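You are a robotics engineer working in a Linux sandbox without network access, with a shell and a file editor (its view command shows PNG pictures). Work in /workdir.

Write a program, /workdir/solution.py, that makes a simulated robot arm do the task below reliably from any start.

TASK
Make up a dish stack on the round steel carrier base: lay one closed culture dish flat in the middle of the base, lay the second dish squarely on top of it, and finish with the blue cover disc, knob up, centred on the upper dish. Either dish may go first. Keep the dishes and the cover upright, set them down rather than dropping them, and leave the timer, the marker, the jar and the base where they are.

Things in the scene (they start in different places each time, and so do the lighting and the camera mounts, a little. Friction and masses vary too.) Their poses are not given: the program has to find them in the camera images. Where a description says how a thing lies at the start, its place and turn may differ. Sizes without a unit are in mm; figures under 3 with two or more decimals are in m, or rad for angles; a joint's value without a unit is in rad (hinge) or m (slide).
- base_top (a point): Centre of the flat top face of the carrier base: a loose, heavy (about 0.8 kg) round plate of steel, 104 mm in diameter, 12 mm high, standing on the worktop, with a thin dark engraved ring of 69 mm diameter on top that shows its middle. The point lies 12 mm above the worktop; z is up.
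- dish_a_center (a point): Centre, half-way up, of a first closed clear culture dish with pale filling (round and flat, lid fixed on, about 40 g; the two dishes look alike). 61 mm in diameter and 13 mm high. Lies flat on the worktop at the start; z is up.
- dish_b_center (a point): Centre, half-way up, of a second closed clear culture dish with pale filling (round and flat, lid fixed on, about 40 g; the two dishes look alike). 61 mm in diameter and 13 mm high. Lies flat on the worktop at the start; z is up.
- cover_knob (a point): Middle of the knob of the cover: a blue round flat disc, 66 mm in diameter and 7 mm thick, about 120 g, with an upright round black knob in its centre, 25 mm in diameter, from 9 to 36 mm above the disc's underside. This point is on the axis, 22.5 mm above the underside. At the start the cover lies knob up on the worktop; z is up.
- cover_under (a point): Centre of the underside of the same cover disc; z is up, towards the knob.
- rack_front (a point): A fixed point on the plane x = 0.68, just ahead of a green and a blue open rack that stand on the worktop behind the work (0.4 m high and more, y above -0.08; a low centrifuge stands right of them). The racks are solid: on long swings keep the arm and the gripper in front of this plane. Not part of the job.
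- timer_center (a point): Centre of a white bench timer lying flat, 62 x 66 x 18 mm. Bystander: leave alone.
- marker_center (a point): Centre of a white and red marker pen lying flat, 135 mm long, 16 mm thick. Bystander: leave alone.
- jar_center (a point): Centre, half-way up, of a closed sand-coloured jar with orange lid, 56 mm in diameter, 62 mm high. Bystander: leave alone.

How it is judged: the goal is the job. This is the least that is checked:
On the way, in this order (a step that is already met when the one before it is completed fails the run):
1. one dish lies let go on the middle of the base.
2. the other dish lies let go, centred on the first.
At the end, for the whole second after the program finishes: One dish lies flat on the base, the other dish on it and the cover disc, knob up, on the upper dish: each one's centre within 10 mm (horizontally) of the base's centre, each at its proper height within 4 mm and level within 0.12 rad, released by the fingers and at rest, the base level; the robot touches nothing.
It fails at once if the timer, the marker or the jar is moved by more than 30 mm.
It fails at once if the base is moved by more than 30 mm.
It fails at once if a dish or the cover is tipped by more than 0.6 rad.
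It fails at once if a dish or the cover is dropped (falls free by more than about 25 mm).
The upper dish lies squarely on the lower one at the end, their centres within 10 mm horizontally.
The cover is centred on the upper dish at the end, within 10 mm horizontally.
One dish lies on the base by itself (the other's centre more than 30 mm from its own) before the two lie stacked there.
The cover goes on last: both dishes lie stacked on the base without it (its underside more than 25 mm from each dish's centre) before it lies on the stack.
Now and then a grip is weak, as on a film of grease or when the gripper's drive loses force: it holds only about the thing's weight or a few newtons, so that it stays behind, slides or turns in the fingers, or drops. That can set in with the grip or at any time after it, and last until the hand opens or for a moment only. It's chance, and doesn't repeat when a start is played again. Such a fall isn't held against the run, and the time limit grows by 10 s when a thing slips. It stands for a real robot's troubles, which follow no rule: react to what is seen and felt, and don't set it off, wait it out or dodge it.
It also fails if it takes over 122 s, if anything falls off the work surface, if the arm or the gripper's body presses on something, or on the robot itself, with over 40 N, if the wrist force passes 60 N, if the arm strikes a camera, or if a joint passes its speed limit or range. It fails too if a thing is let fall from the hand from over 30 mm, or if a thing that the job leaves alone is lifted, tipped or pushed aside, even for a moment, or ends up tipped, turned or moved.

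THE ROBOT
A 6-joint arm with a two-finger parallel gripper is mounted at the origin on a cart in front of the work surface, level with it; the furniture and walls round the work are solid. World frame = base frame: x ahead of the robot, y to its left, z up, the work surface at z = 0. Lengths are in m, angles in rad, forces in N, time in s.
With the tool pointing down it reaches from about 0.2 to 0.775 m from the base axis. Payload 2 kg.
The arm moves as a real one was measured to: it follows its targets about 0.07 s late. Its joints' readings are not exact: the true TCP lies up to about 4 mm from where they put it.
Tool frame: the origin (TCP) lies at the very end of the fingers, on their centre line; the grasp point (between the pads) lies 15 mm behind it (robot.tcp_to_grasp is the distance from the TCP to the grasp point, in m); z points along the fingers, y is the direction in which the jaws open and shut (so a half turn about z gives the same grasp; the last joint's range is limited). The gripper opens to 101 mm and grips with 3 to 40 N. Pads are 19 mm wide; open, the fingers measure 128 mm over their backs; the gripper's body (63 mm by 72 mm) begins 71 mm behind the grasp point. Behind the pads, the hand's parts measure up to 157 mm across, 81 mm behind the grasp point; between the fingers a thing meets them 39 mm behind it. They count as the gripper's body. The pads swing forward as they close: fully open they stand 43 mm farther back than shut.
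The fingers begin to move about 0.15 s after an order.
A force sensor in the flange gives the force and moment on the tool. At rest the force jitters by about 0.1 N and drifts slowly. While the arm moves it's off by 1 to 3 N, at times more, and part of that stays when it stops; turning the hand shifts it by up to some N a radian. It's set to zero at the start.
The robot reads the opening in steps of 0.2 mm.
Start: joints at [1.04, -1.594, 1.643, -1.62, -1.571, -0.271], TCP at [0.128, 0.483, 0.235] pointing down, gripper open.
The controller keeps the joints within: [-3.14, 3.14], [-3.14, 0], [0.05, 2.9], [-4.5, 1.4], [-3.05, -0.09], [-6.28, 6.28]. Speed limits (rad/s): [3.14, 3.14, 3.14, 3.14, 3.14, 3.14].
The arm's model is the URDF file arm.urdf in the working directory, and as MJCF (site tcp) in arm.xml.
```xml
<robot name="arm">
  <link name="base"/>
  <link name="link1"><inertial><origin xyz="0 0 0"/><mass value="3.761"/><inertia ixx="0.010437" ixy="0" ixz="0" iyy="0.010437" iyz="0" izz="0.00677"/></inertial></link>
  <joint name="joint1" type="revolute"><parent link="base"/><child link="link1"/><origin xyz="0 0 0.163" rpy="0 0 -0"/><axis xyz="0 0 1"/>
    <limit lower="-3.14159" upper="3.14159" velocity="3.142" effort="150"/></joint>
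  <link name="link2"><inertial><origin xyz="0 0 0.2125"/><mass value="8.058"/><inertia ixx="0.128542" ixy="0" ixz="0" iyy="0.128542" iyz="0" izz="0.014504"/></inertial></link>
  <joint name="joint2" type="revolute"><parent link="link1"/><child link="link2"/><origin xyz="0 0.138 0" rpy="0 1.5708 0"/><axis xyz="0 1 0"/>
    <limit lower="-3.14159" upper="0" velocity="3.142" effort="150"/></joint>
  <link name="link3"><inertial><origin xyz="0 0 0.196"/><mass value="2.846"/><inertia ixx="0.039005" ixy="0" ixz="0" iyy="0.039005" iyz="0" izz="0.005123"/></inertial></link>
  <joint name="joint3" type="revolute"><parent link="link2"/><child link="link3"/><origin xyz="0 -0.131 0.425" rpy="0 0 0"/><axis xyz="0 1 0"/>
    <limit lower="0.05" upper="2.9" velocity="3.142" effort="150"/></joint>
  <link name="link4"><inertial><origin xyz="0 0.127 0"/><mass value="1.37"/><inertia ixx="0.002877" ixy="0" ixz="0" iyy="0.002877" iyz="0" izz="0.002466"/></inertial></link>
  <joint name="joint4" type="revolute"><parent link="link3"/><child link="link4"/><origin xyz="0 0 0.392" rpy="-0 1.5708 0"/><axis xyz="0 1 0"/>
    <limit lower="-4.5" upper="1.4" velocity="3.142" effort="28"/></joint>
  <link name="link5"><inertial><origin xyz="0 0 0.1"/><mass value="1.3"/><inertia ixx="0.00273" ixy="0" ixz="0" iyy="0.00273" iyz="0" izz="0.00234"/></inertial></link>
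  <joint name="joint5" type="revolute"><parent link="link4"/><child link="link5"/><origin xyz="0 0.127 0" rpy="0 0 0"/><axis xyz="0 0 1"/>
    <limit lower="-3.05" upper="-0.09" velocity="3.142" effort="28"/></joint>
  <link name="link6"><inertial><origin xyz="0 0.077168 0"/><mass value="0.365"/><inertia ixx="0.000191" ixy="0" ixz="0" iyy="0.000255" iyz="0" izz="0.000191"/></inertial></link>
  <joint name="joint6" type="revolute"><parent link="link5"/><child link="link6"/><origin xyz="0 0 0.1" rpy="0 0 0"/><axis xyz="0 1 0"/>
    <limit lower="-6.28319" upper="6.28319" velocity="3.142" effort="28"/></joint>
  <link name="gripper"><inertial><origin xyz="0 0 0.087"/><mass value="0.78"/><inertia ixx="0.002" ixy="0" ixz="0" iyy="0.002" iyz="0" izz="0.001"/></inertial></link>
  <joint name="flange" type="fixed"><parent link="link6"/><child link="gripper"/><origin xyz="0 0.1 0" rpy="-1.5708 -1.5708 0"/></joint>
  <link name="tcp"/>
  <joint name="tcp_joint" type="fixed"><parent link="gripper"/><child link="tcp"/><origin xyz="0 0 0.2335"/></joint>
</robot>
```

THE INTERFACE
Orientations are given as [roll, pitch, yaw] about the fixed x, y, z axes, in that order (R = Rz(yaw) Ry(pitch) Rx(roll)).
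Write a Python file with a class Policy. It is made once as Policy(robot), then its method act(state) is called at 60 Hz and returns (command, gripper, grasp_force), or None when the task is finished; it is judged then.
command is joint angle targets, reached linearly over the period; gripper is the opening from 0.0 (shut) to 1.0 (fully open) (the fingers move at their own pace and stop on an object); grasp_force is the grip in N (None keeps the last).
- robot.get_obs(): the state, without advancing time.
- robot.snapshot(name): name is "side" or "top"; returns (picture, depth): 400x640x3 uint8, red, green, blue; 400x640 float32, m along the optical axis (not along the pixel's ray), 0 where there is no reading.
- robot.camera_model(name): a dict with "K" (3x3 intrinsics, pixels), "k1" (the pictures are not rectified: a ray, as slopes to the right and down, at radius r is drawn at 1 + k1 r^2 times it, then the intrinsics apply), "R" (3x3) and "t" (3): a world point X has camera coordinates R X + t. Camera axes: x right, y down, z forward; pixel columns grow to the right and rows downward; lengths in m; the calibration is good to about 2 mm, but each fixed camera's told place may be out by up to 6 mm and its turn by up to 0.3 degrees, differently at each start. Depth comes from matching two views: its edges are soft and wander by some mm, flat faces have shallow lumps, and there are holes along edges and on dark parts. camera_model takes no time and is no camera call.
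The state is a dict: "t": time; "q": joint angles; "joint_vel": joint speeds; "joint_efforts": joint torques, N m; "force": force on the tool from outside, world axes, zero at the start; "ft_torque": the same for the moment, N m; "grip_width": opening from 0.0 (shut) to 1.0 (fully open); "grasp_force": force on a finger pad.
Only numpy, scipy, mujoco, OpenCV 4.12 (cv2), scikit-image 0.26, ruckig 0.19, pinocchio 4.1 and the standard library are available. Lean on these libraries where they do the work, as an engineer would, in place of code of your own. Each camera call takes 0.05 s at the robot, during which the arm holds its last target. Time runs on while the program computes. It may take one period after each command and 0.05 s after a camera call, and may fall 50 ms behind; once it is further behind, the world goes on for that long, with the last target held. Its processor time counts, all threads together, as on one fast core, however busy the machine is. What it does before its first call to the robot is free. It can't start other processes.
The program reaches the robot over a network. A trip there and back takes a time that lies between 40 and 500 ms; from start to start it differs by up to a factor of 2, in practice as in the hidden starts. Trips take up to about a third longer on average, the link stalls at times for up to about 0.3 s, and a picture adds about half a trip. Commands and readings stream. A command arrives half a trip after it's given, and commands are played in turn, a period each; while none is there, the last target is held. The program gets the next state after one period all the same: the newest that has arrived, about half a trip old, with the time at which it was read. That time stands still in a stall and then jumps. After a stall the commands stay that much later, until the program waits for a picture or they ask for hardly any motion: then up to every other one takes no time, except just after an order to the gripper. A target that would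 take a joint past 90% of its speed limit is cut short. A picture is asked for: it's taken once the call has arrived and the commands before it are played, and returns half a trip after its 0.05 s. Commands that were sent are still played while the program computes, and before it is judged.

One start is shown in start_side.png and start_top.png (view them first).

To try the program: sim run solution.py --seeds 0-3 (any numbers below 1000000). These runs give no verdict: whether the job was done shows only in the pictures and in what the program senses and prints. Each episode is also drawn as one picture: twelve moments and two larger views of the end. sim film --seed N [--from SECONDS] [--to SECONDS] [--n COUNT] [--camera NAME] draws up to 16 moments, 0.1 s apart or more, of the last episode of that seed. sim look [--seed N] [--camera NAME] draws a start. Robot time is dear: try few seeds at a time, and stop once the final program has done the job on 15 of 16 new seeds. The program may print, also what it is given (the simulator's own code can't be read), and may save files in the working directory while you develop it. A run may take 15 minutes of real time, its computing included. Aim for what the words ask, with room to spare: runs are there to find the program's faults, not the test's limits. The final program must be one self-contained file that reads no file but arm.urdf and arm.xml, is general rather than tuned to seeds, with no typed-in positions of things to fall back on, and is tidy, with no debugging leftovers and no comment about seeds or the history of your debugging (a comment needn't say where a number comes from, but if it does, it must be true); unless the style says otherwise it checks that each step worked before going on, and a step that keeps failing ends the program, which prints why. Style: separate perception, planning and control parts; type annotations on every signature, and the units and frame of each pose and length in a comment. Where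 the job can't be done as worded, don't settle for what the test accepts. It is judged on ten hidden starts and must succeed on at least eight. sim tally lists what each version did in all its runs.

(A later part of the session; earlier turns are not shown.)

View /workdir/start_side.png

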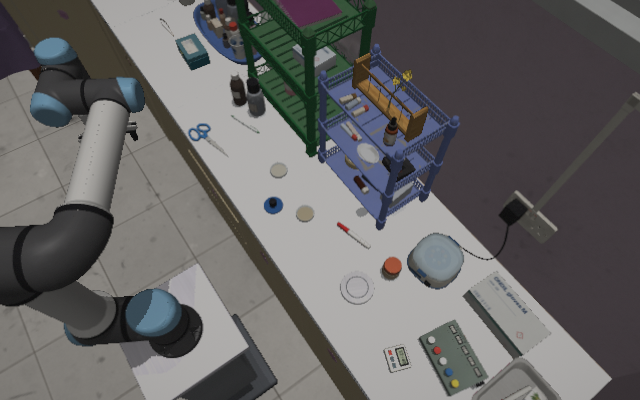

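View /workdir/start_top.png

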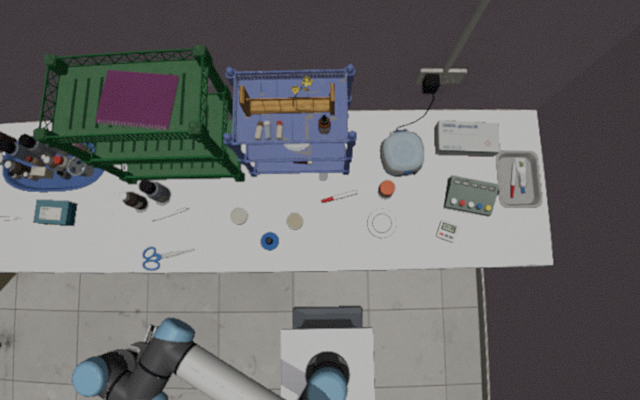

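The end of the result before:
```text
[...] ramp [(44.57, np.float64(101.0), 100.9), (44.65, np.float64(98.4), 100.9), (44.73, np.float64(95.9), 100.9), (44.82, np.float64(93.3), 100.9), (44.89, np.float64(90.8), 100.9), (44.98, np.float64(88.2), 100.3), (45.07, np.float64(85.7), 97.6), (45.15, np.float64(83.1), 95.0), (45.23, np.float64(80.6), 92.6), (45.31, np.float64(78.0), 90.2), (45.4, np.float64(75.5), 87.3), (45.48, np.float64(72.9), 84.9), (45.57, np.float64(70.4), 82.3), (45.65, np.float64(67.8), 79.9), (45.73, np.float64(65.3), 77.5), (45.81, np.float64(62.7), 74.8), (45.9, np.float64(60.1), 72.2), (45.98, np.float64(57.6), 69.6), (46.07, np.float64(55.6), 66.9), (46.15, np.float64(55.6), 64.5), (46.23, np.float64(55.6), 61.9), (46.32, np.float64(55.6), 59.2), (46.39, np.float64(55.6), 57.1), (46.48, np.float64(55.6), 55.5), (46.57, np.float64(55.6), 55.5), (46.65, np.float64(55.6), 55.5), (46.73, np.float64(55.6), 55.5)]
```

```bash
cd /workdir; mkdir -p src; cat > src/a_head.py <<'E'
"""Stack two culture dishes and their cover on the steel carrier base.

The program looks, moves one thing, and looks again until the stack is right.

Lengths are in m, angles in rad, forces in N, times in s. Frames:
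  world  the robot's base frame as its joint readings give it; the worktop is z = 0.
  view   the world as the cameras report it. It is off by some mm in x and y; the
         difference is learnt from where things end up (see ViewBias).
  hand   x across the pads, y along the jaws' travel, origin between the fingertips.
"""
from __future__ import annotations

from collections.abc import Callable, Generator
from dataclasses import dataclass, field, replace
from pathlib import Path
from typing import Any

import cv2
import numpy as np
import pinocchio as pin
from numpy.typing import NDArray
from ruckig import InputParameter, Ruckig, Trajectory
from scipy import ndimage
from scipy.interpolate import CubicSpline
from scipy.optimize import least_squares
from scipy.spatial.transform import Rotation
from skimage.feature import peak_local_max

cv2.setNumThreads(1)

Array = NDArray[np.floating]
Steps = Generator[None, None, Any]  # an action that yields once per control period


@dataclass(frozen=True)
class Kind:
    """Shape of a thing to be moved, and how it is held. Heights are above its underside."""

    name: str
    radius: float       # m, of its footprint
    height: float       # m, overall
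    grip_width: float   # m, between the pads
    tip_height: float   # m, of the fingertips while it is held
    jaw_room: float     # m, least gap between each open pad and the thing
    carry_gap: float    # m, above the stack on arrival; less than the length the pads cover


DISH = Kind("dish", 0.0305, 0.013, 0.061, 0.005, 0.007, 0.007)
COVER = Kind("cover", 0.033, 0.036, 0.025, 0.015, 0.013, 0.016)
COVER_DISC_HEIGHT = 0.007   # m
BASE_RADIUS = 0.052         # m
BASE_HEIGHT = 0.012         # m
RING_RADIUS = 0.0345        # m, engraved on the base
FILLING_RADIUS = 0.0275     # m, of the coloured disc that a dish shows
FILLING_HEIGHT = 0.007      # m, at which that disc appears above the dish's underside
MARKER_LENGTH = 0.135       # m
MARKER_THICKNESS = 0.016    # m
RACK_X = 0.68               # m, world: the racks stand behind this plane ...
RACK_Y = -0.08              # m, world: ... and left of this one


class StepFailed(Exception):
    """A step did not work; the message says why."""


def unit(angle: float | Array) -> Array:
    """Horizontal unit vector(s) at the given angle(s) from the x axis."""
    return np.stack([np.cos(angle), np.sin(angle)], axis=-1)


def distance(a: Array, b: Array) -> float:
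    """Distance in m between two points of the same frame."""
    return float(np.linalg.norm(a - b))


E
cat > src/b_perc.py <<'E'
# ------------------------------------------------------------------ perception

CELL = 0.002                            # m, side of a cell of the worktop grid
GRID_ORIGIN = np.array([0.34, -0.56])   # m, view xy of cell (0, 0)
GRID_SHAPE = (200, 560)                 # cells along x and y: all the worktop within reach
GRID = GRID_ORIGIN + CELL * np.moveaxis(np.indices(GRID_SHAPE), 0, -1)  # m, view xy per cell
SEARCH_HEIGHT = 0.012                   # m, of the plane in which circles are searched for


def to_cell(xy: Array) -> tuple[NDArray[np.intp], NDArray[np.intp]]:
    """Grid indices of view points xy (m), clipped to the grid."""
    index = np.clip(np.rint((xy - GRID_ORIGIN) / CELL), 0, np.array(GRID_SHAPE) - 1).astype(np.intp)
    return index[..., 0], index[..., 1]


def cells_within(xy: Array, radius: float) -> NDArray[np.bool_]:
    """Mask of the grid cells within radius (m) of the view point xy (m)."""
    return np.hypot(GRID[..., 0] - xy[0], GRID[..., 1] - xy[1]) <= radius


@dataclass(frozen=True)
class Circle:
    """How a round thing shows in the pictures."""

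    channel: str        # which of View.channels shows it
    radius: float       # m
    contrast: float     # log ratio across the rim that counts as clear
    is_line: bool       # a thin line rather than the edge of a disc


RING_LOOK = Circle("dark", RING_RADIUS, 0.02, True)
DISH_LOOK = Circle("yellow", FILLING_RADIUS, 0.02, False)
COVER_LOOK = Circle("blue", COVER.radius, 0.25, False)


class Camera:
    """A fixed camera with radial distortion."""

    def __init__(self, model: dict[str, Any]) -> None:
        self.matrix = np.asarray(model["K"], float)
        self.k1 = float(model["k1"])
        self.rotation = np.asarray(model["R"], float)
        self.position = -self.rotation.T @ np.asarray(model["t"], float)  # m, view
        pixels = np.moveaxis(np.indices((400, 640), np.float32)[::-1], 0, -1).reshape(-1, 1, 2)
        slopes = cv2.undistortPoints(pixels, self.matrix, np.array([self.k1, 0, 0, 0])).reshape(400, 640, 2)
        # View-frame step along each pixel's ray for 1 m of depth.
        self.rays = (np.dstack([slopes, np.ones((400, 640))]) @ self.rotation).astype(np.float32)

    def project(self, xy: Array, z: float) -> Array:
        """Pixel (column, row) of the view points xy at height z (m)."""
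        local = (xy - self.position[:2]) @ self.rotation[:, :2].T + (z - self.position[2]) * self.rotation[:, 2]
        slopes = local[..., :2] / local[..., 2:]
        slopes *= 1 + self.k1 * np.sum(slopes**2, axis=-1, keepdims=True)
        return (slopes * np.diag(self.matrix)[:2] + self.matrix[:2, 2]).astype(np.float32)

    def slide(self, xy: Array, z_from: float, z_to: float) -> Array:
        """Where the ray through view point xy at height z_from passes height z_to (all m)."""
        scale = (self.position[2] - z_to) / (self.position[2] - z_from)
        return self.position[:2] + (xy - self.position[:2]) * scale


class View:
    """One camera's pictures, as log colour ratios (which shadows hardly change) and depth."""

    def __init__(self, camera: Camera, shots: list[tuple[Array, Array]]) -> None:
        self.camera = camera
        picture = np.mean([shot[0] for shot in shots], axis=0, dtype=np.float32)
        red, green, blue = cv2.split(np.log(picture + 4))
        self.channels = {"dark": -(red + green + blue) / 3, "yellow": green - blue,
                         "red": red - green, "blue": blue - red}
        depths = np.array([shot[1] for shot in shots])
        self.depth = depths.sum(axis=0) / np.maximum((depths > 0).sum(axis=0), 1).astype(np.float32)

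    def sample(self, channel: str, xy: Array, z: float) -> Array:
        """A channel at a 2-D array of view points xy, at height z (m)."""
        return cv2.remap(self.channels[channel], self.camera.project(xy, z), None,
                         cv2.INTER_CUBIC, borderMode=cv2.BORDER_REPLICATE)

    def plan(self, channel: str) -> Array:
        """A channel on the grid, less the worktop's own value."""
        values = self.sample(channel, GRID, SEARCH_HEIGHT)
        return values - np.median(values[::4, ::4])

    def circle_score(self, look: Circle) -> Array:
        """For each grid cell, the share of a circle round it that shows the expected rim."""
        values = cv2.GaussianBlur(self.plan(look.channel), (0, 0), 0.5 if look.is_line else 1.0)

        def shifted(offset: Array) -> Array:
            shift = np.array([[1, 0, -offset[1] / CELL], [0, 1, -offset[0] / CELL]])
            return cv2.warpAffine(values, shift, values.shape[::-1], borderMode=cv2.BORDER_REPLICATE)

        score = np.zeros(GRID_SHAPE, np.float32)
        directions = unit(np.linspace(0, 2 * np.pi, 24, endpoint=False))
        for direction in directions:
            inner, outer = (shifted(direction * (look.radius + step)) for step in (-0.005, 0.005))
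            rise = shifted(direction * look.radius) - np.maximum(inner, outer) if look.is_line else inner - outer
            score += np.clip(rise / look.contrast, -0.5, 1)
        return score / len(directions)

    def dish_score(self) -> Array:
        """circle_score for dishes, kept only where the disc is pale yellow throughout."""
        yellow, red = (cv2.GaussianBlur(self.plan(name), (0, 0), 1.5) for name in ("yellow", "red"))
        pale = ((yellow > 0.01) & (yellow < 0.4) & (np.abs(red) < 0.075)).astype(np.float32)
        core = cv2.getStructuringElement(cv2.MORPH_ELLIPSE, (21, 21)).astype(np.float32)
        return self.circle_score(DISH_LOOK) * (cv2.filter2D(pale, -1, core / core.sum()) > 0.9)

    def rim_points(self, look: Circle, xy: Array, z: float, reach: float) -> Array:
        """View points (m) at height z of the rim, sought within reach (m) of a circle round xy."""
        directions = unit(np.linspace(0, 2 * np.pi, 72, endpoint=False))
        step = 0.00025  # m
        radii = look.radius + np.arange(-reach - 0.006, reach + 0.006, step)
        profiles = self.sample(look.channel, xy + directions[:, None] * radii[:, None], z)
        profiles = ndimage.gaussian_filter1d(profiles, 0.8, axis=0, mode="wrap")
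        response = -ndimage.gaussian_filter1d(profiles, 0.0015 / step, axis=1, order=2 if look.is_line else 1)
        inside = np.abs(radii - look.radius) <= reach
        return xy + directions * radii[inside][np.argmax(response[:, inside], axis=1), None]

    def fit_circle(self, look: Circle, xy: Array, z: float) -> Array:
        """Centre (m, view) of the circle at height z (m) near xy."""
        for reach in (0.007, 0.004):
            points = self.rim_points(look, xy, z, reach)
            xy = least_squares(lambda c: np.linalg.norm(points - c[:2], axis=1) - c[2], [*xy, look.radius],
                               loss="cauchy", f_scale=0.0008, x_scale=0.001).x[:2]
        return xy

    def heights(self) -> Array:
        """Height (m) above the worktop of the highest surface seen over each grid cell."""
        depth = cv2.medianBlur(self.depth, 5)
        points = self.camera.position + self.camera.rays[depth > 0] * depth[depth > 0, None]
        points = points[np.all((points[:, :2] > GRID[0, 0]) & (points[:, :2] < GRID[-1, -1]), axis=1)]
        design = np.column_stack([points[:, :2], np.ones(len(points))])
        level = np.zeros(len(points))
        for band in (0.02, 0.008, 0.005):
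            flat = np.abs(points[:, 2] - level) < band
            level = design @ np.linalg.lstsq(design[flat], points[flat, 2], rcond=None)[0]
        heights = np.full(GRID_SHAPE, -0.01, np.float32)
        np.maximum.at(heights, to_cell(points[:, :2]), points[:, 2] - level)
        return cv2.morphologyEx(heights, cv2.MORPH_CLOSE, np.ones((3, 3), np.uint8))


E
cat src/a_head.py src/b_perc.py > perc.py; cat > t1.py <<'E'
from perc import *
import pickle,glob,time
d=pickle.load(open('data/c0_940.pk','rb'))
def pk(s,n): 
    p=peak_local_max(s,min_distance=12,num_peaks=n,exclude_border=False); return p,np.round([float(s[tuple(i)]) for i in p],2)
cams={n:Camera(d['cam'][n]) for n in('top','side')}
for s in range(10,34):
    o=''
    for n in cams:
        v=View(cams[n],[(cv2.imread(f'looks/{n}_{s}.png')[...,::-1],d[n][0][1])])
        o+=f" | {pk(v.circle_score(RING_LOOK),2)[1]} {pk(v.dish_score(),3)[1]} {pk(v.circle_score(COVER_LOOK),2)[1]}"
    print(s,o)
H=[]
for f in sorted(glob.glob('data/c*.pk')):
    d=pickle.load(open(f,'rb')); R={}; hh=[]
    for n in('top','side'):
        t=time.process_time()
        v=View(Camera(d['cam'][n]),d[n][:2]); r=[]
        for look,sc,k,z in((RING_LOOK,v.circle_score(RING_LOOK),1,.012),(DISH_LOOK,v.dish_score(),2,.007),(COVER_LOOK,v.circle_score(COVER_LOOK),1,.0035)):
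            for p in sorted(pk(sc,k)[0],key=lambda p:p[1]):
                c=v.fit_circle(look,v.camera.slide(GRID[tuple(p)],.012,z),z); r.append([*c,np.median(np.linalg.norm(v.rim_points(look,c,z,.004)-c,axis=1))])
        R[n]=np.array(r); hh.append(v.heights())
    D=(R['side']-R['top'])*1e3
    print(f,time.process_time()-t); print(np.hstack([R['top']*1e3,R['side'][:,2:]*1e3,D[:,:2],D[:,:2]-D[0,:2]]).round(1))
    H.append(np.hstack([h[::-1,::-1] for h in hh+[(hh[0]+hh[1])/2]]))
cv2.imwrite('h.png',cv2.applyColorMap(np.clip((np.vstack(H)+.005)/.03*255,0,255).astype('u1'),cv2.COLORMAP_JET))
E
python t1.py
```

View /workdir/h.png

```text
10  | [0.96 0.21] [1.   1.   0.85] [1.   0.37] | [1.   0.35] [1.   1.   0.79] [0.97 0.3 ]
11  | [0.62 0.27] [1.   1.   0.78] [1.   0.45] | [0.81 0.23] [1.   1.   0.75] [0.97 0.39]
12  | [0.79 0.3 ] [1.  1.  0.2] [1.   0.47] | [1.   0.36] [1.] [1.   0.47]
13  | [0.93 0.35] [1.   1.   0.81] [1.   0.43] | [0.96 0.34] [1.   0.84 0.69] [0.93 0.43]
14  | [1.   0.36] [1.   1.   0.78] [1.   0.47] | [1.   0.38] [1.   0.96 0.84] [1.   0.41]
15  | [1.   0.26] [1.   1.   0.48] [1.   0.35] | [0.71 0.35] [1. 1.] [0.96 0.47]
16  | [0.9  0.26] [1.   1.   0.26] [1.   0.43] | [1.   0.44] [1.   1.   0.79] [1.   0.49]
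17  | [1.   0.26] [1.   0.98 0.81] [1.   0.43] | [0.78 0.47] [1.  1.  0.8] [1.   0.46]
18  | [0.93 0.28] [1.   1.   0.81] [1.   0.43] | [0.65 0.26] [1.  1.  0.8] [1.  0.4]
19  | [1.   0.33] [1.   1.   0.79] [1.   0.43] | [1.   0.39] [1.   1.   0.85] [1.   0.42]
20  | [1.   0.32] [1.   1.   0.78] [1.   0.39] | [0.54 0.32] [1.   1.   0.81] [1.   0.47]
21  | [0.73 0.25] [1.   1.   0.52] [1.   0.35] | [1.   0.32] [1.   1.   0.85] [1.  0.4]
22  | [0.83 0.22] [1.   1.   0.38] [1.   0.47] | [0.94 0.28] [1.   1.   0.56] [0.91 0.38]
23  | [0.71 0.39] [1.   1.   0.85] [1.   0.45] | [1.   0.38] [1.   1.   0.88] [1.   0.39]
24  | [1.   0.23] [1. 1.] [1.   0.43] | [0.93 0.39] [1. 1.] [1.   0.42]
25  | [0.99 0.37] [1.   1.   0.83] [1.   0.39] | [1.   0.39] [1.   1.   0.81] [1.   0.35]
26  | [0.93 0.25] [1.   1.   0.59] [1.   0.41] | [0.99 0.3 ] [0.83 0.3  0.29] [0.94 0.49]
27  | [0.91 0.3 ] [1.   1.   0.71] [1.   0.45] | [1.   0.35] [1.   0.88 0.26] [1.   0.49]
28  | [1.   0.23] [] [1.   0.42] | [0.97 0.4 ] [0.56 0.45 0.44] [0.93 0.5 ]
29  | [1.   0.34] [1.   1.   0.83] [1.   0.46] | [1.   0.35] [1.   1.   0.74] [0.94 0.38]
30  | [0.74 0.28] [1.   1.   0.88] [1.   0.43] | [0.73 0.28] [1.   0.87 0.82] [1.   0.49]
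31  | [0.85 0.33] [1.   1.   0.57] [1.   0.48] | [1.   0.33] [1.   1.   0.66] [0.99 0.5 ]
32  | [0.89 0.3 ] [1. 1.] [1.   0.46] | [1.   0.33] [1. 1.] [1.   0.42]
33  | [1.   0.29] [1. 1.] [1.   0.53] | [0.98 0.26] [1.  1.  0.5] [0.92 0.34]
data/c0_940.pk 0.20487583400000098
[[ 4.971e+02  2.459e+02  3.350e+01  3.330e+01  2.900e+00 -4.000e-01
   0.000e+00  0.000e+00]
 [ 5.600e+02 -3.421e+02  2.820e+01  2.750e+01  1.000e+00  1.400e+00
  -1.900e+00  1.800e+00]
 [ 5.354e+02  3.532e+02  2.820e+01  2.780e+01  2.400e+00 -1.700e+00
  -5.000e-01 -1.300e+00]
 [ 4.414e+02  2.790e+01  3.020e+01  3.170e+01  2.700e+00  2.200e+00
  -2.000e-01  2.600e+00]]
data/c1_942.pk 0.2007446230000003
[[ 5.818e+02  6.540e+01  3.330e+01  3.330e+01  4.700e+00 -1.270e+01
   0.000e+00  0.000e+00]
 [ 4.747e+02 -3.723e+02  2.850e+01  2.730e+01  4.500e+00 -1.420e+01
  -3.000e-01 -1.500e+00]
 [ 5.206e+02  2.817e+02  2.800e+01  2.780e+01  5.000e+00 -1.390e+01
   2.000e-01 -1.200e+00]
 [ 5.937e+02  4.013e+02  2.970e+01  3.180e+01  5.400e+00 -1.260e+01
   7.000e-01  1.000e-01]]
data/c2_941.pk 0.29112736400000117
[[ 5.212e+02  1.556e+02  3.320e+01  3.350e+01 -0.000e+00  6.200e+00
   0.000e+00  0.000e+00]
 [ 4.918e+02 -1.323e+02  2.700e+01  2.780e+01  3.300e+00 -2.591e+02
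   3.400e+00 -2.653e+02]
 [ 5.264e+02  4.340e+02  2.850e+01  2.830e+01 -4.000e-01  6.800e+00
  -3.000e-01  6.000e-01]
 [ 5.758e+02  5.300e+00  2.970e+01  3.180e+01  5.000e-01  7.400e+00
   6.000e-01  1.200e+00]]
data/c3_937.pk 0.22939271599999955
[[ 4.972e+02  2.053e+02  3.330e+01  3.330e+01 -9.900e+00  1.500e+00
   0.000e+00  0.000e+00]
 [ 6.104e+02  7.810e+01  2.700e+01  2.730e+01 -1.040e+01  7.000e-01
  -5.000e-01 -8.000e-01]
 [ 5.645e+02  3.174e+02  2.850e+01  2.780e+01 -1.110e+01  1.100e+00
  -1.200e+00 -3.000e-01]
 [ 4.262e+02 -1.658e+02  3.000e+01  3.180e+01 -7.800e+00  2.900e+00
   2.100e+00  1.400e+00]]
data/c4_973.pk 0.19299092600000023
[[ 594.9 -112.3   33.2   33.3    3.3   -3.     0.     0. ]
 [ 504.6 -295.4   27.    27.     4.4   -5.     1.2   -2. ]
 [ 581.1  316.4   27.    27.3    0.6   -2.    -2.7    1. ]
 [ 472.1  126.1   30.    32.     1.9   -2.2   -1.4    0.8]]
data/c5_976.pk 0.24012780300000003
[[ 5.235e+02  3.348e+02  3.300e+01  3.350e+01 -1.500e+00  4.500e+00
   0.000e+00  0.000e+00]
 [ 6.320e+02 -7.650e+01  2.700e+01  2.730e+01  8.000e-01  9.000e-01
   2.300e+00 -3.600e+00]
 [ 4.107e+02  1.202e+02  2.650e+01  2.730e+01 -1.900e+00  4.000e-01
  -4.000e-01 -4.100e+00]
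 [ 4.116e+02 -8.110e+01  3.030e+01  3.180e+01 -2.000e-01  1.500e+00
   1.300e+00 -3.000e+00]]
```

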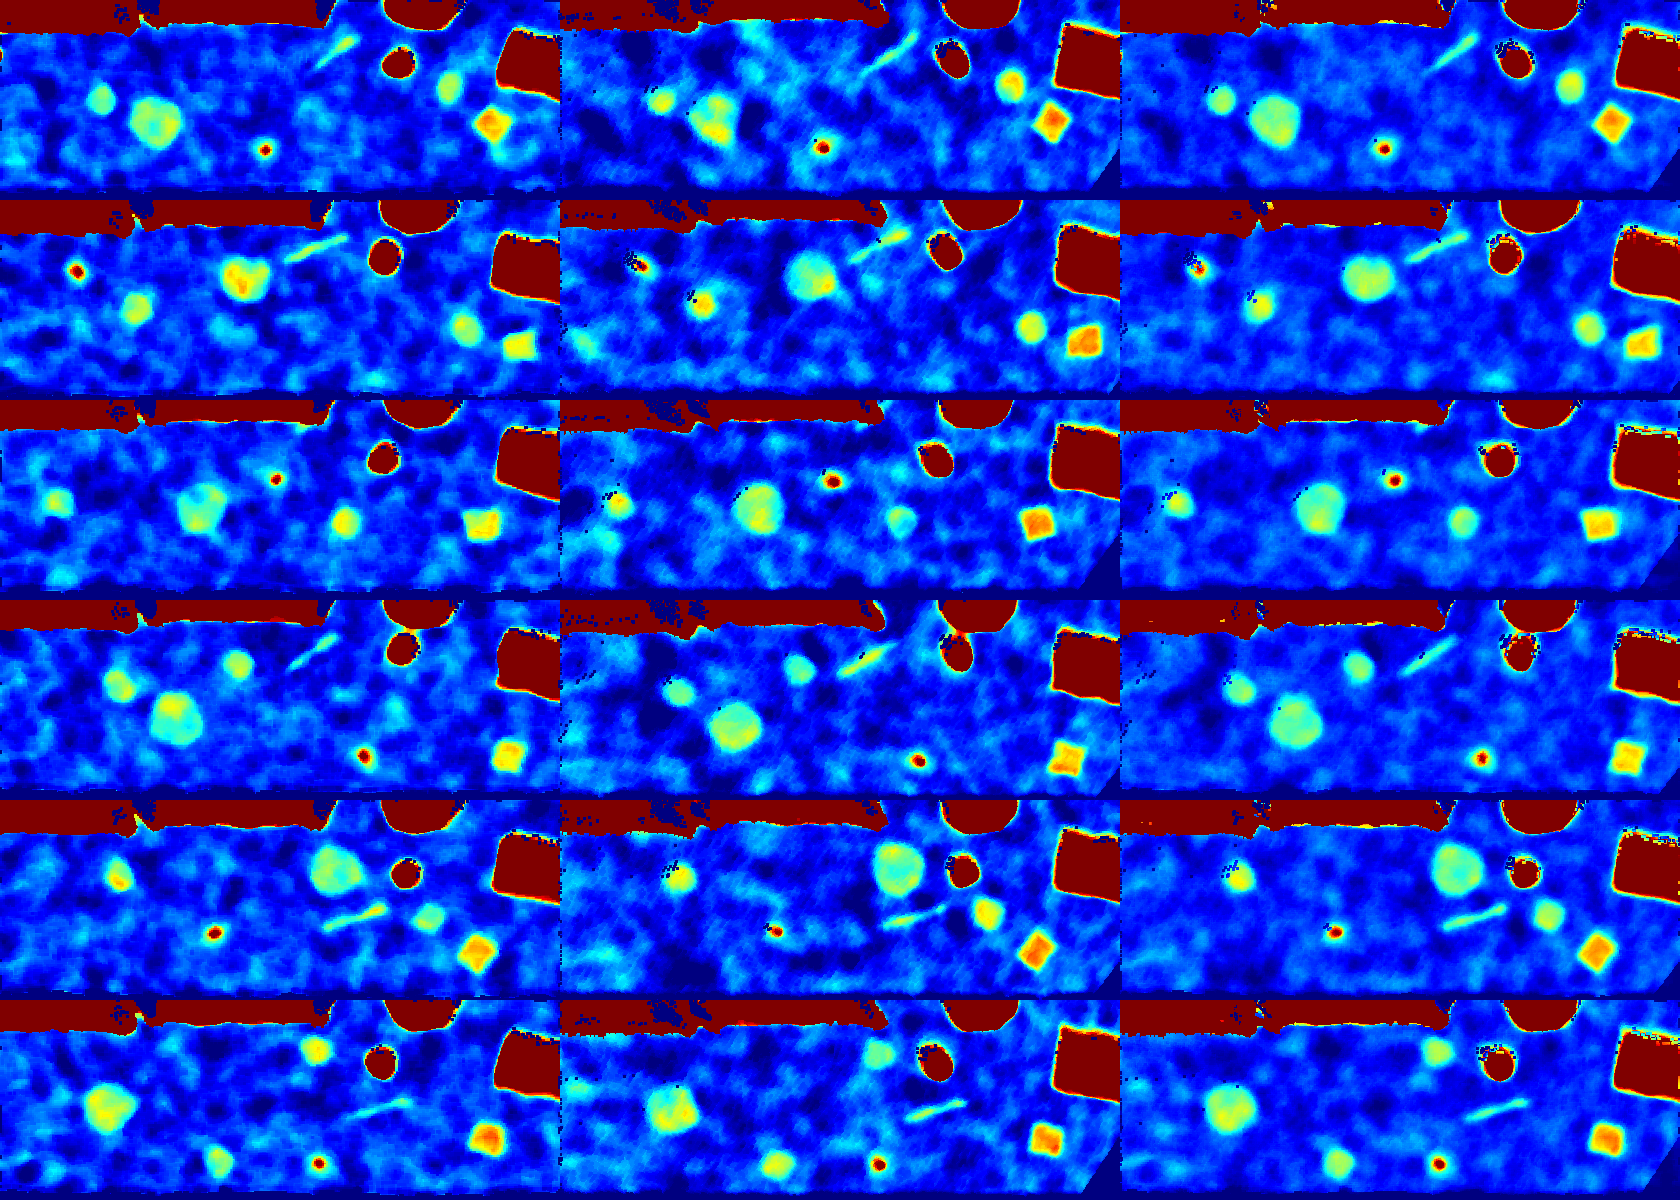

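```bash
cd /workdir; cat > t2.py <<'E'
from perc import *
import pickle,glob,time
np.set_printoptions(suppress=True,linewidth=200)
d=pickle.load(open('data/c0_940.pk','rb'))
cams={n:Camera(d['cam'][n]) for n in('top','side')}
A=[]
for s in range(10,34):
    for n in cams:
        v=View(cams[n],[(cv2.imread(f'looks/{n}_{s}.png')[...,::-1],d[n][0][1])])
        sc=v.circle_score(DISH_LOOK)
        y,r=(cv2.GaussianBlur(v.plan(k),(0,0),1.0) for k in('yellow','red'))
        for p in peak_local_max(cv2.GaussianBlur(sc,(0,0),1),min_distance=12,threshold_abs=.5,exclude_border=False):
            m=cells_within(GRID[tuple(p)],.021)
            A.append([s,n=='top',*GRID[tuple(p)],sc[tuple(p)],y[m].mean(),y[m].std(),r[m].mean(),r[m].std()])
A=np.array(A); A=A[(A[:,7]<.2)&(A[:,8]<.04)]
print(A[np.argsort(A[:,8])].round(3)[60:]); print(len(A)); print(A[np.argsort(A[:,4])].round(3)[:30]); print(np.sort(A[:,7]).round(2))
E
python t2.py
```

```text
[[19.     1.     0.582 ...  0.003  0.022  0.003]
 [13.     1.     0.454 ...  0.002  0.029  0.003]
 [16.     0.     0.634 ...  0.005 -0.099  0.003]
 ...
 [10.     1.     0.46  ...  0.035  0.002  0.038]
 [18.     1.     0.572 ...  0.012 -0.045  0.039]
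 [22.     0.     0.71  ...  0.028 -0.171  0.039]]
216
[[16.     1.     0.646 -0.478  0.501  0.051  0.013 -0.074  0.032]
 [22.     0.     0.672 -0.474  0.512  0.054  0.011 -0.054  0.028]
 [18.     1.     0.658 -0.068  0.521  0.005  0.012  0.006  0.017]
 [10.     0.     0.694 -0.026  0.522  0.011  0.02   0.008  0.009]
 [15.     1.     0.446 -0.428  0.523  0.046  0.04  -0.021  0.022]
 [14.     0.     0.654 -0.458  0.528  0.066  0.012 -0.056  0.032]
 [24.     0.     0.68  -0.058  0.53  -0.002  0.013  0.     0.003]
 [11.     0.     0.662 -0.492  0.532  0.048  0.009 -0.037  0.025]
 [22.     0.     0.596 -0.46   0.533  0.044  0.02  -0.044  0.034]
 [33.     1.     0.702  0.224  0.534 -0.256  0.085 -0.091  0.034]
 [17.     1.     0.662 -0.476  0.54   0.054  0.012 -0.039  0.024]
 [27.     0.     0.712 -0.248  0.54   0.002  0.029 -0.037  0.031]
 [18.     0.     0.68  -0.456  0.543  0.064  0.012 -0.057  0.031]
 [28.     1.     0.724  0.268  0.543 -0.243  0.093 -0.057  0.024]
 [14.     0.     0.712 -0.236  0.543  0.008  0.033 -0.034  0.036]
 [21.     0.     0.676 -0.49   0.545  0.064  0.013 -0.055  0.033]
 [18.     1.     0.64  -0.476  0.545  0.068  0.016 -0.063  0.032]
 [20.     0.     0.712 -0.244  0.546  0.002  0.03  -0.039  0.032]
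 [15.     0.     0.714 -0.24   0.548 -0.021  0.029 -0.063  0.03 ]
 [18.     1.     0.572 -0.464  0.549  0.065  0.012 -0.045  0.039]
 [15.     0.     0.738  0.27   0.549 -0.134  0.091 -0.04   0.029]
 [33.     1.     0.636 -0.074  0.55  -0.005  0.006 -0.024  0.019]
 [12.     0.     0.738  0.268  0.55  -0.118  0.088 -0.026  0.025]
 [19.     0.     0.682 -0.468  0.55   0.066  0.011 -0.057  0.032]
 [17.     1.     0.632 -0.474  0.552  0.062  0.007 -0.055  0.007]
 [24.     0.     0.628 -0.47   0.554  0.052  0.003 -0.112  0.004]
 [13.     0.     0.624 -0.466  0.554  0.078  0.004 -0.077  0.005]
 [27.     0.     0.614 -0.46   0.555  0.079  0.006 -0.077  0.007]
 [30.     0.     0.34  -0.37   0.558  0.209  0.014  0.086  0.006]
 [16.     0.     0.362  0.356  0.558  0.162  0.044  0.07   0.023]]
[-0.74 -0.71 -0.3  -0.28 -0.28 -0.17 -0.17 -0.12 -0.11 -0.1  -0.1  -0.1  -0.09 -0.09 -0.09 -0.09 -0.09 -0.08 -0.08 -0.08 -0.08 -0.08 -0.08 -0.08 -0.08 -0.08 -0.08 -0.08 -0.08 -0.08 -0.08 -0.07 -0.07
 -0.07 -0.06 -0.06 -0.06 -0.06 -0.06 -0.06 -0.06 -0.06 -0.06 -0.06 -0.06 -0.06 -0.06 -0.06 -0.06 -0.06 -0.06 -0.06 -0.05 -0.05 -0.05 -0.05 -0.05 -0.05 -0.05 -0.05 -0.05 -0.05 -0.05 -0.04 -0.04 -0.04
 -0.04 -0.04 -0.04 -0.04 -0.04 -0.04 -0.04 -0.04 -0.04 -0.04 -0.03 -0.03 -0.03 -0.03 -0.02 -0.02 -0.02 -0.01 -0.01 -0.01 -0.01 -0.01 -0.   -0.   -0.   -0.   -0.   -0.   -0.   -0.   -0.   -0.   -0.
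 -0.    0.    0.    0.    0.    0.    0.    0.    0.    0.01  0.01  0.01  0.01  0.01  0.01  0.01  0.02  0.02  0.02  0.02  0.02  0.02  0.02  0.02  0.02  0.02  0.02  0.02  0.02  0.02  0.02  0.02  0.03
  0.03  0.03  0.03  0.03  0.03  0.03  0.03  0.03  0.03  0.03  0.03  0.03  0.03  0.03  0.03  0.03  0.03  0.04  0.04  0.04  0.04  0.04  0.04  0.04  0.04  0.05  0.05  0.05  0.05  0.05  0.05  0.05  0.05
  0.05  0.05  0.05  0.05  0.05  0.05  0.05  0.05  0.05  0.06  0.06  0.06  0.06  0.06  0.06  0.06  0.06  0.06  0.06  0.06  0.06  0.06  0.06  0.06  0.06  0.06  0.07  0.07  0.07  0.07  0.07  0.07  0.07
  0.07  0.07  0.07  0.07  0.07  0.08  0.08  0.08  0.09  0.09  0.09  0.09  0.09  0.09  0.1   0.1   0.12  0.12]
```

```bash
cd /workdir; cat >> t2.py <<'E'
np.set_printoptions(threshold=100000)
B=A[A[:,4]>.72]; B=B[np.argsort(B[:,8])]; print('=====',len(B)); print(B[-45:].round(3)); print(B[:,5].min(),B[:,5].max(),B[:,7].min(),B[:,7].max())
E
python t2.py | sed -n '/=====/,$p'
```

```text
===== 110
[[23.     1.     0.52   0.462  1.     0.074  0.003  0.021  0.003]
 [17.     1.     0.638 -0.154  0.98   0.025  0.003 -0.003  0.003]
 [23.     0.     0.532  0.096  1.     0.177  0.004  0.071  0.003]
 [13.     1.     0.442 -0.176  1.     0.131  0.003  0.059  0.003]
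 [15.     0.     0.47   0.01   1.     0.159  0.003  0.058  0.003]
 [13.     0.     0.418 -0.178  1.     0.184  0.004  0.075  0.004]
 [31.     1.     0.42  -0.046  1.     0.129  0.004  0.045  0.004]
 [28.     1.     0.484  0.136  1.     0.135  0.003  0.085  0.004]
 [10.     1.     0.512 -0.086  1.     0.114  0.005  0.043  0.004]
 [30.     0.     0.622  0.188  1.     0.182  0.007  0.074  0.004]
 [26.     1.     0.41   0.008  1.     0.134  0.004  0.07   0.004]
 [27.     1.     0.476  0.014  1.     0.15   0.004  0.067  0.004]
 [28.     0.     0.506  0.102  1.     0.186  0.003  0.116  0.004]
 [23.     1.     0.516  0.11   1.     0.149  0.004  0.056  0.004]
 [28.     1.     0.664  0.108  0.756 -0.012  0.02  -0.002  0.004]
 [27.     0.     0.466 -0.008  1.     0.18   0.003  0.084  0.004]
 [11.     1.     0.556  0.218  1.     0.071  0.007  0.024  0.005]
 [30.     1.     0.556  0.08   1.     0.144  0.004  0.06   0.006]
 [30.     1.     0.642  0.162  1.     0.144  0.005  0.059  0.006]
 [17.     1.     0.458 -0.25   0.99   0.031  0.015 -0.     0.008]
 [32.     1.     0.49   0.198  1.     0.129  0.021  0.045  0.009]
 [17.     0.     0.468 -0.248  1.     0.048  0.024 -0.004  0.009]
 [16.     0.     0.368  0.526  0.769  0.184  0.029  0.062  0.01 ]
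 [16.     0.     0.37   0.558  0.776  0.182  0.029  0.063  0.011]
 [31.     1.     0.556  0.222  1.     0.071  0.027  0.018  0.012]
 [18.     1.     0.406 -0.384  1.     0.085  0.023  0.03   0.012]
 [29.     1.     0.39   0.184  1.     0.081  0.028  0.028  0.012]
 [14.     1.     0.374 -0.154  1.     0.089  0.03   0.034  0.012]
 [32.     0.     0.492  0.192  1.     0.128  0.024  0.046  0.012]
 [24.     1.     0.416  0.108  1.     0.125  0.027  0.044  0.013]
 [29.     0.     0.408  0.19   1.     0.109  0.026  0.038  0.014]
 [31.     0.     0.57   0.212  1.     0.092  0.03   0.031  0.014]
 [18.     0.     0.436 -0.376  1.     0.114  0.029  0.04   0.015]
 [24.     0.     0.408  0.094  1.     0.142  0.03   0.054  0.016]
 [14.     0.     0.392 -0.144  1.     0.137  0.034  0.052  0.017]
 [20.     1.     0.426 -0.43   0.776  0.039  0.024  0.001  0.026]
 [17.     1.     0.436 -0.432  0.814  0.051  0.036 -0.003  0.028]
 [19.     1.     0.478 -0.35   0.79   0.071  0.042 -0.007  0.029]
 [10.     0.     0.706  0.304  0.721  0.097  0.019 -0.167  0.029]
 [13.     0.     0.688  0.34   0.774  0.478  0.013 -0.711  0.03 ]
 [13.     1.     0.488 -0.444  0.815  0.044  0.035 -0.002  0.031]
 [25.     1.     0.428 -0.432  0.794  0.043  0.031  0.002  0.033]
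 [23.     1.     0.428 -0.396  0.902  0.056  0.045 -0.001  0.038]
 [23.     0.     0.458 -0.398  0.878  0.085  0.043 -0.007  0.038]
 [10.     1.     0.46  -0.346  0.844  0.047  0.035  0.002  0.038]]
-0.012254456989467144 0.47778066992759705 -0.7105382084846497 0.119071826338768
```

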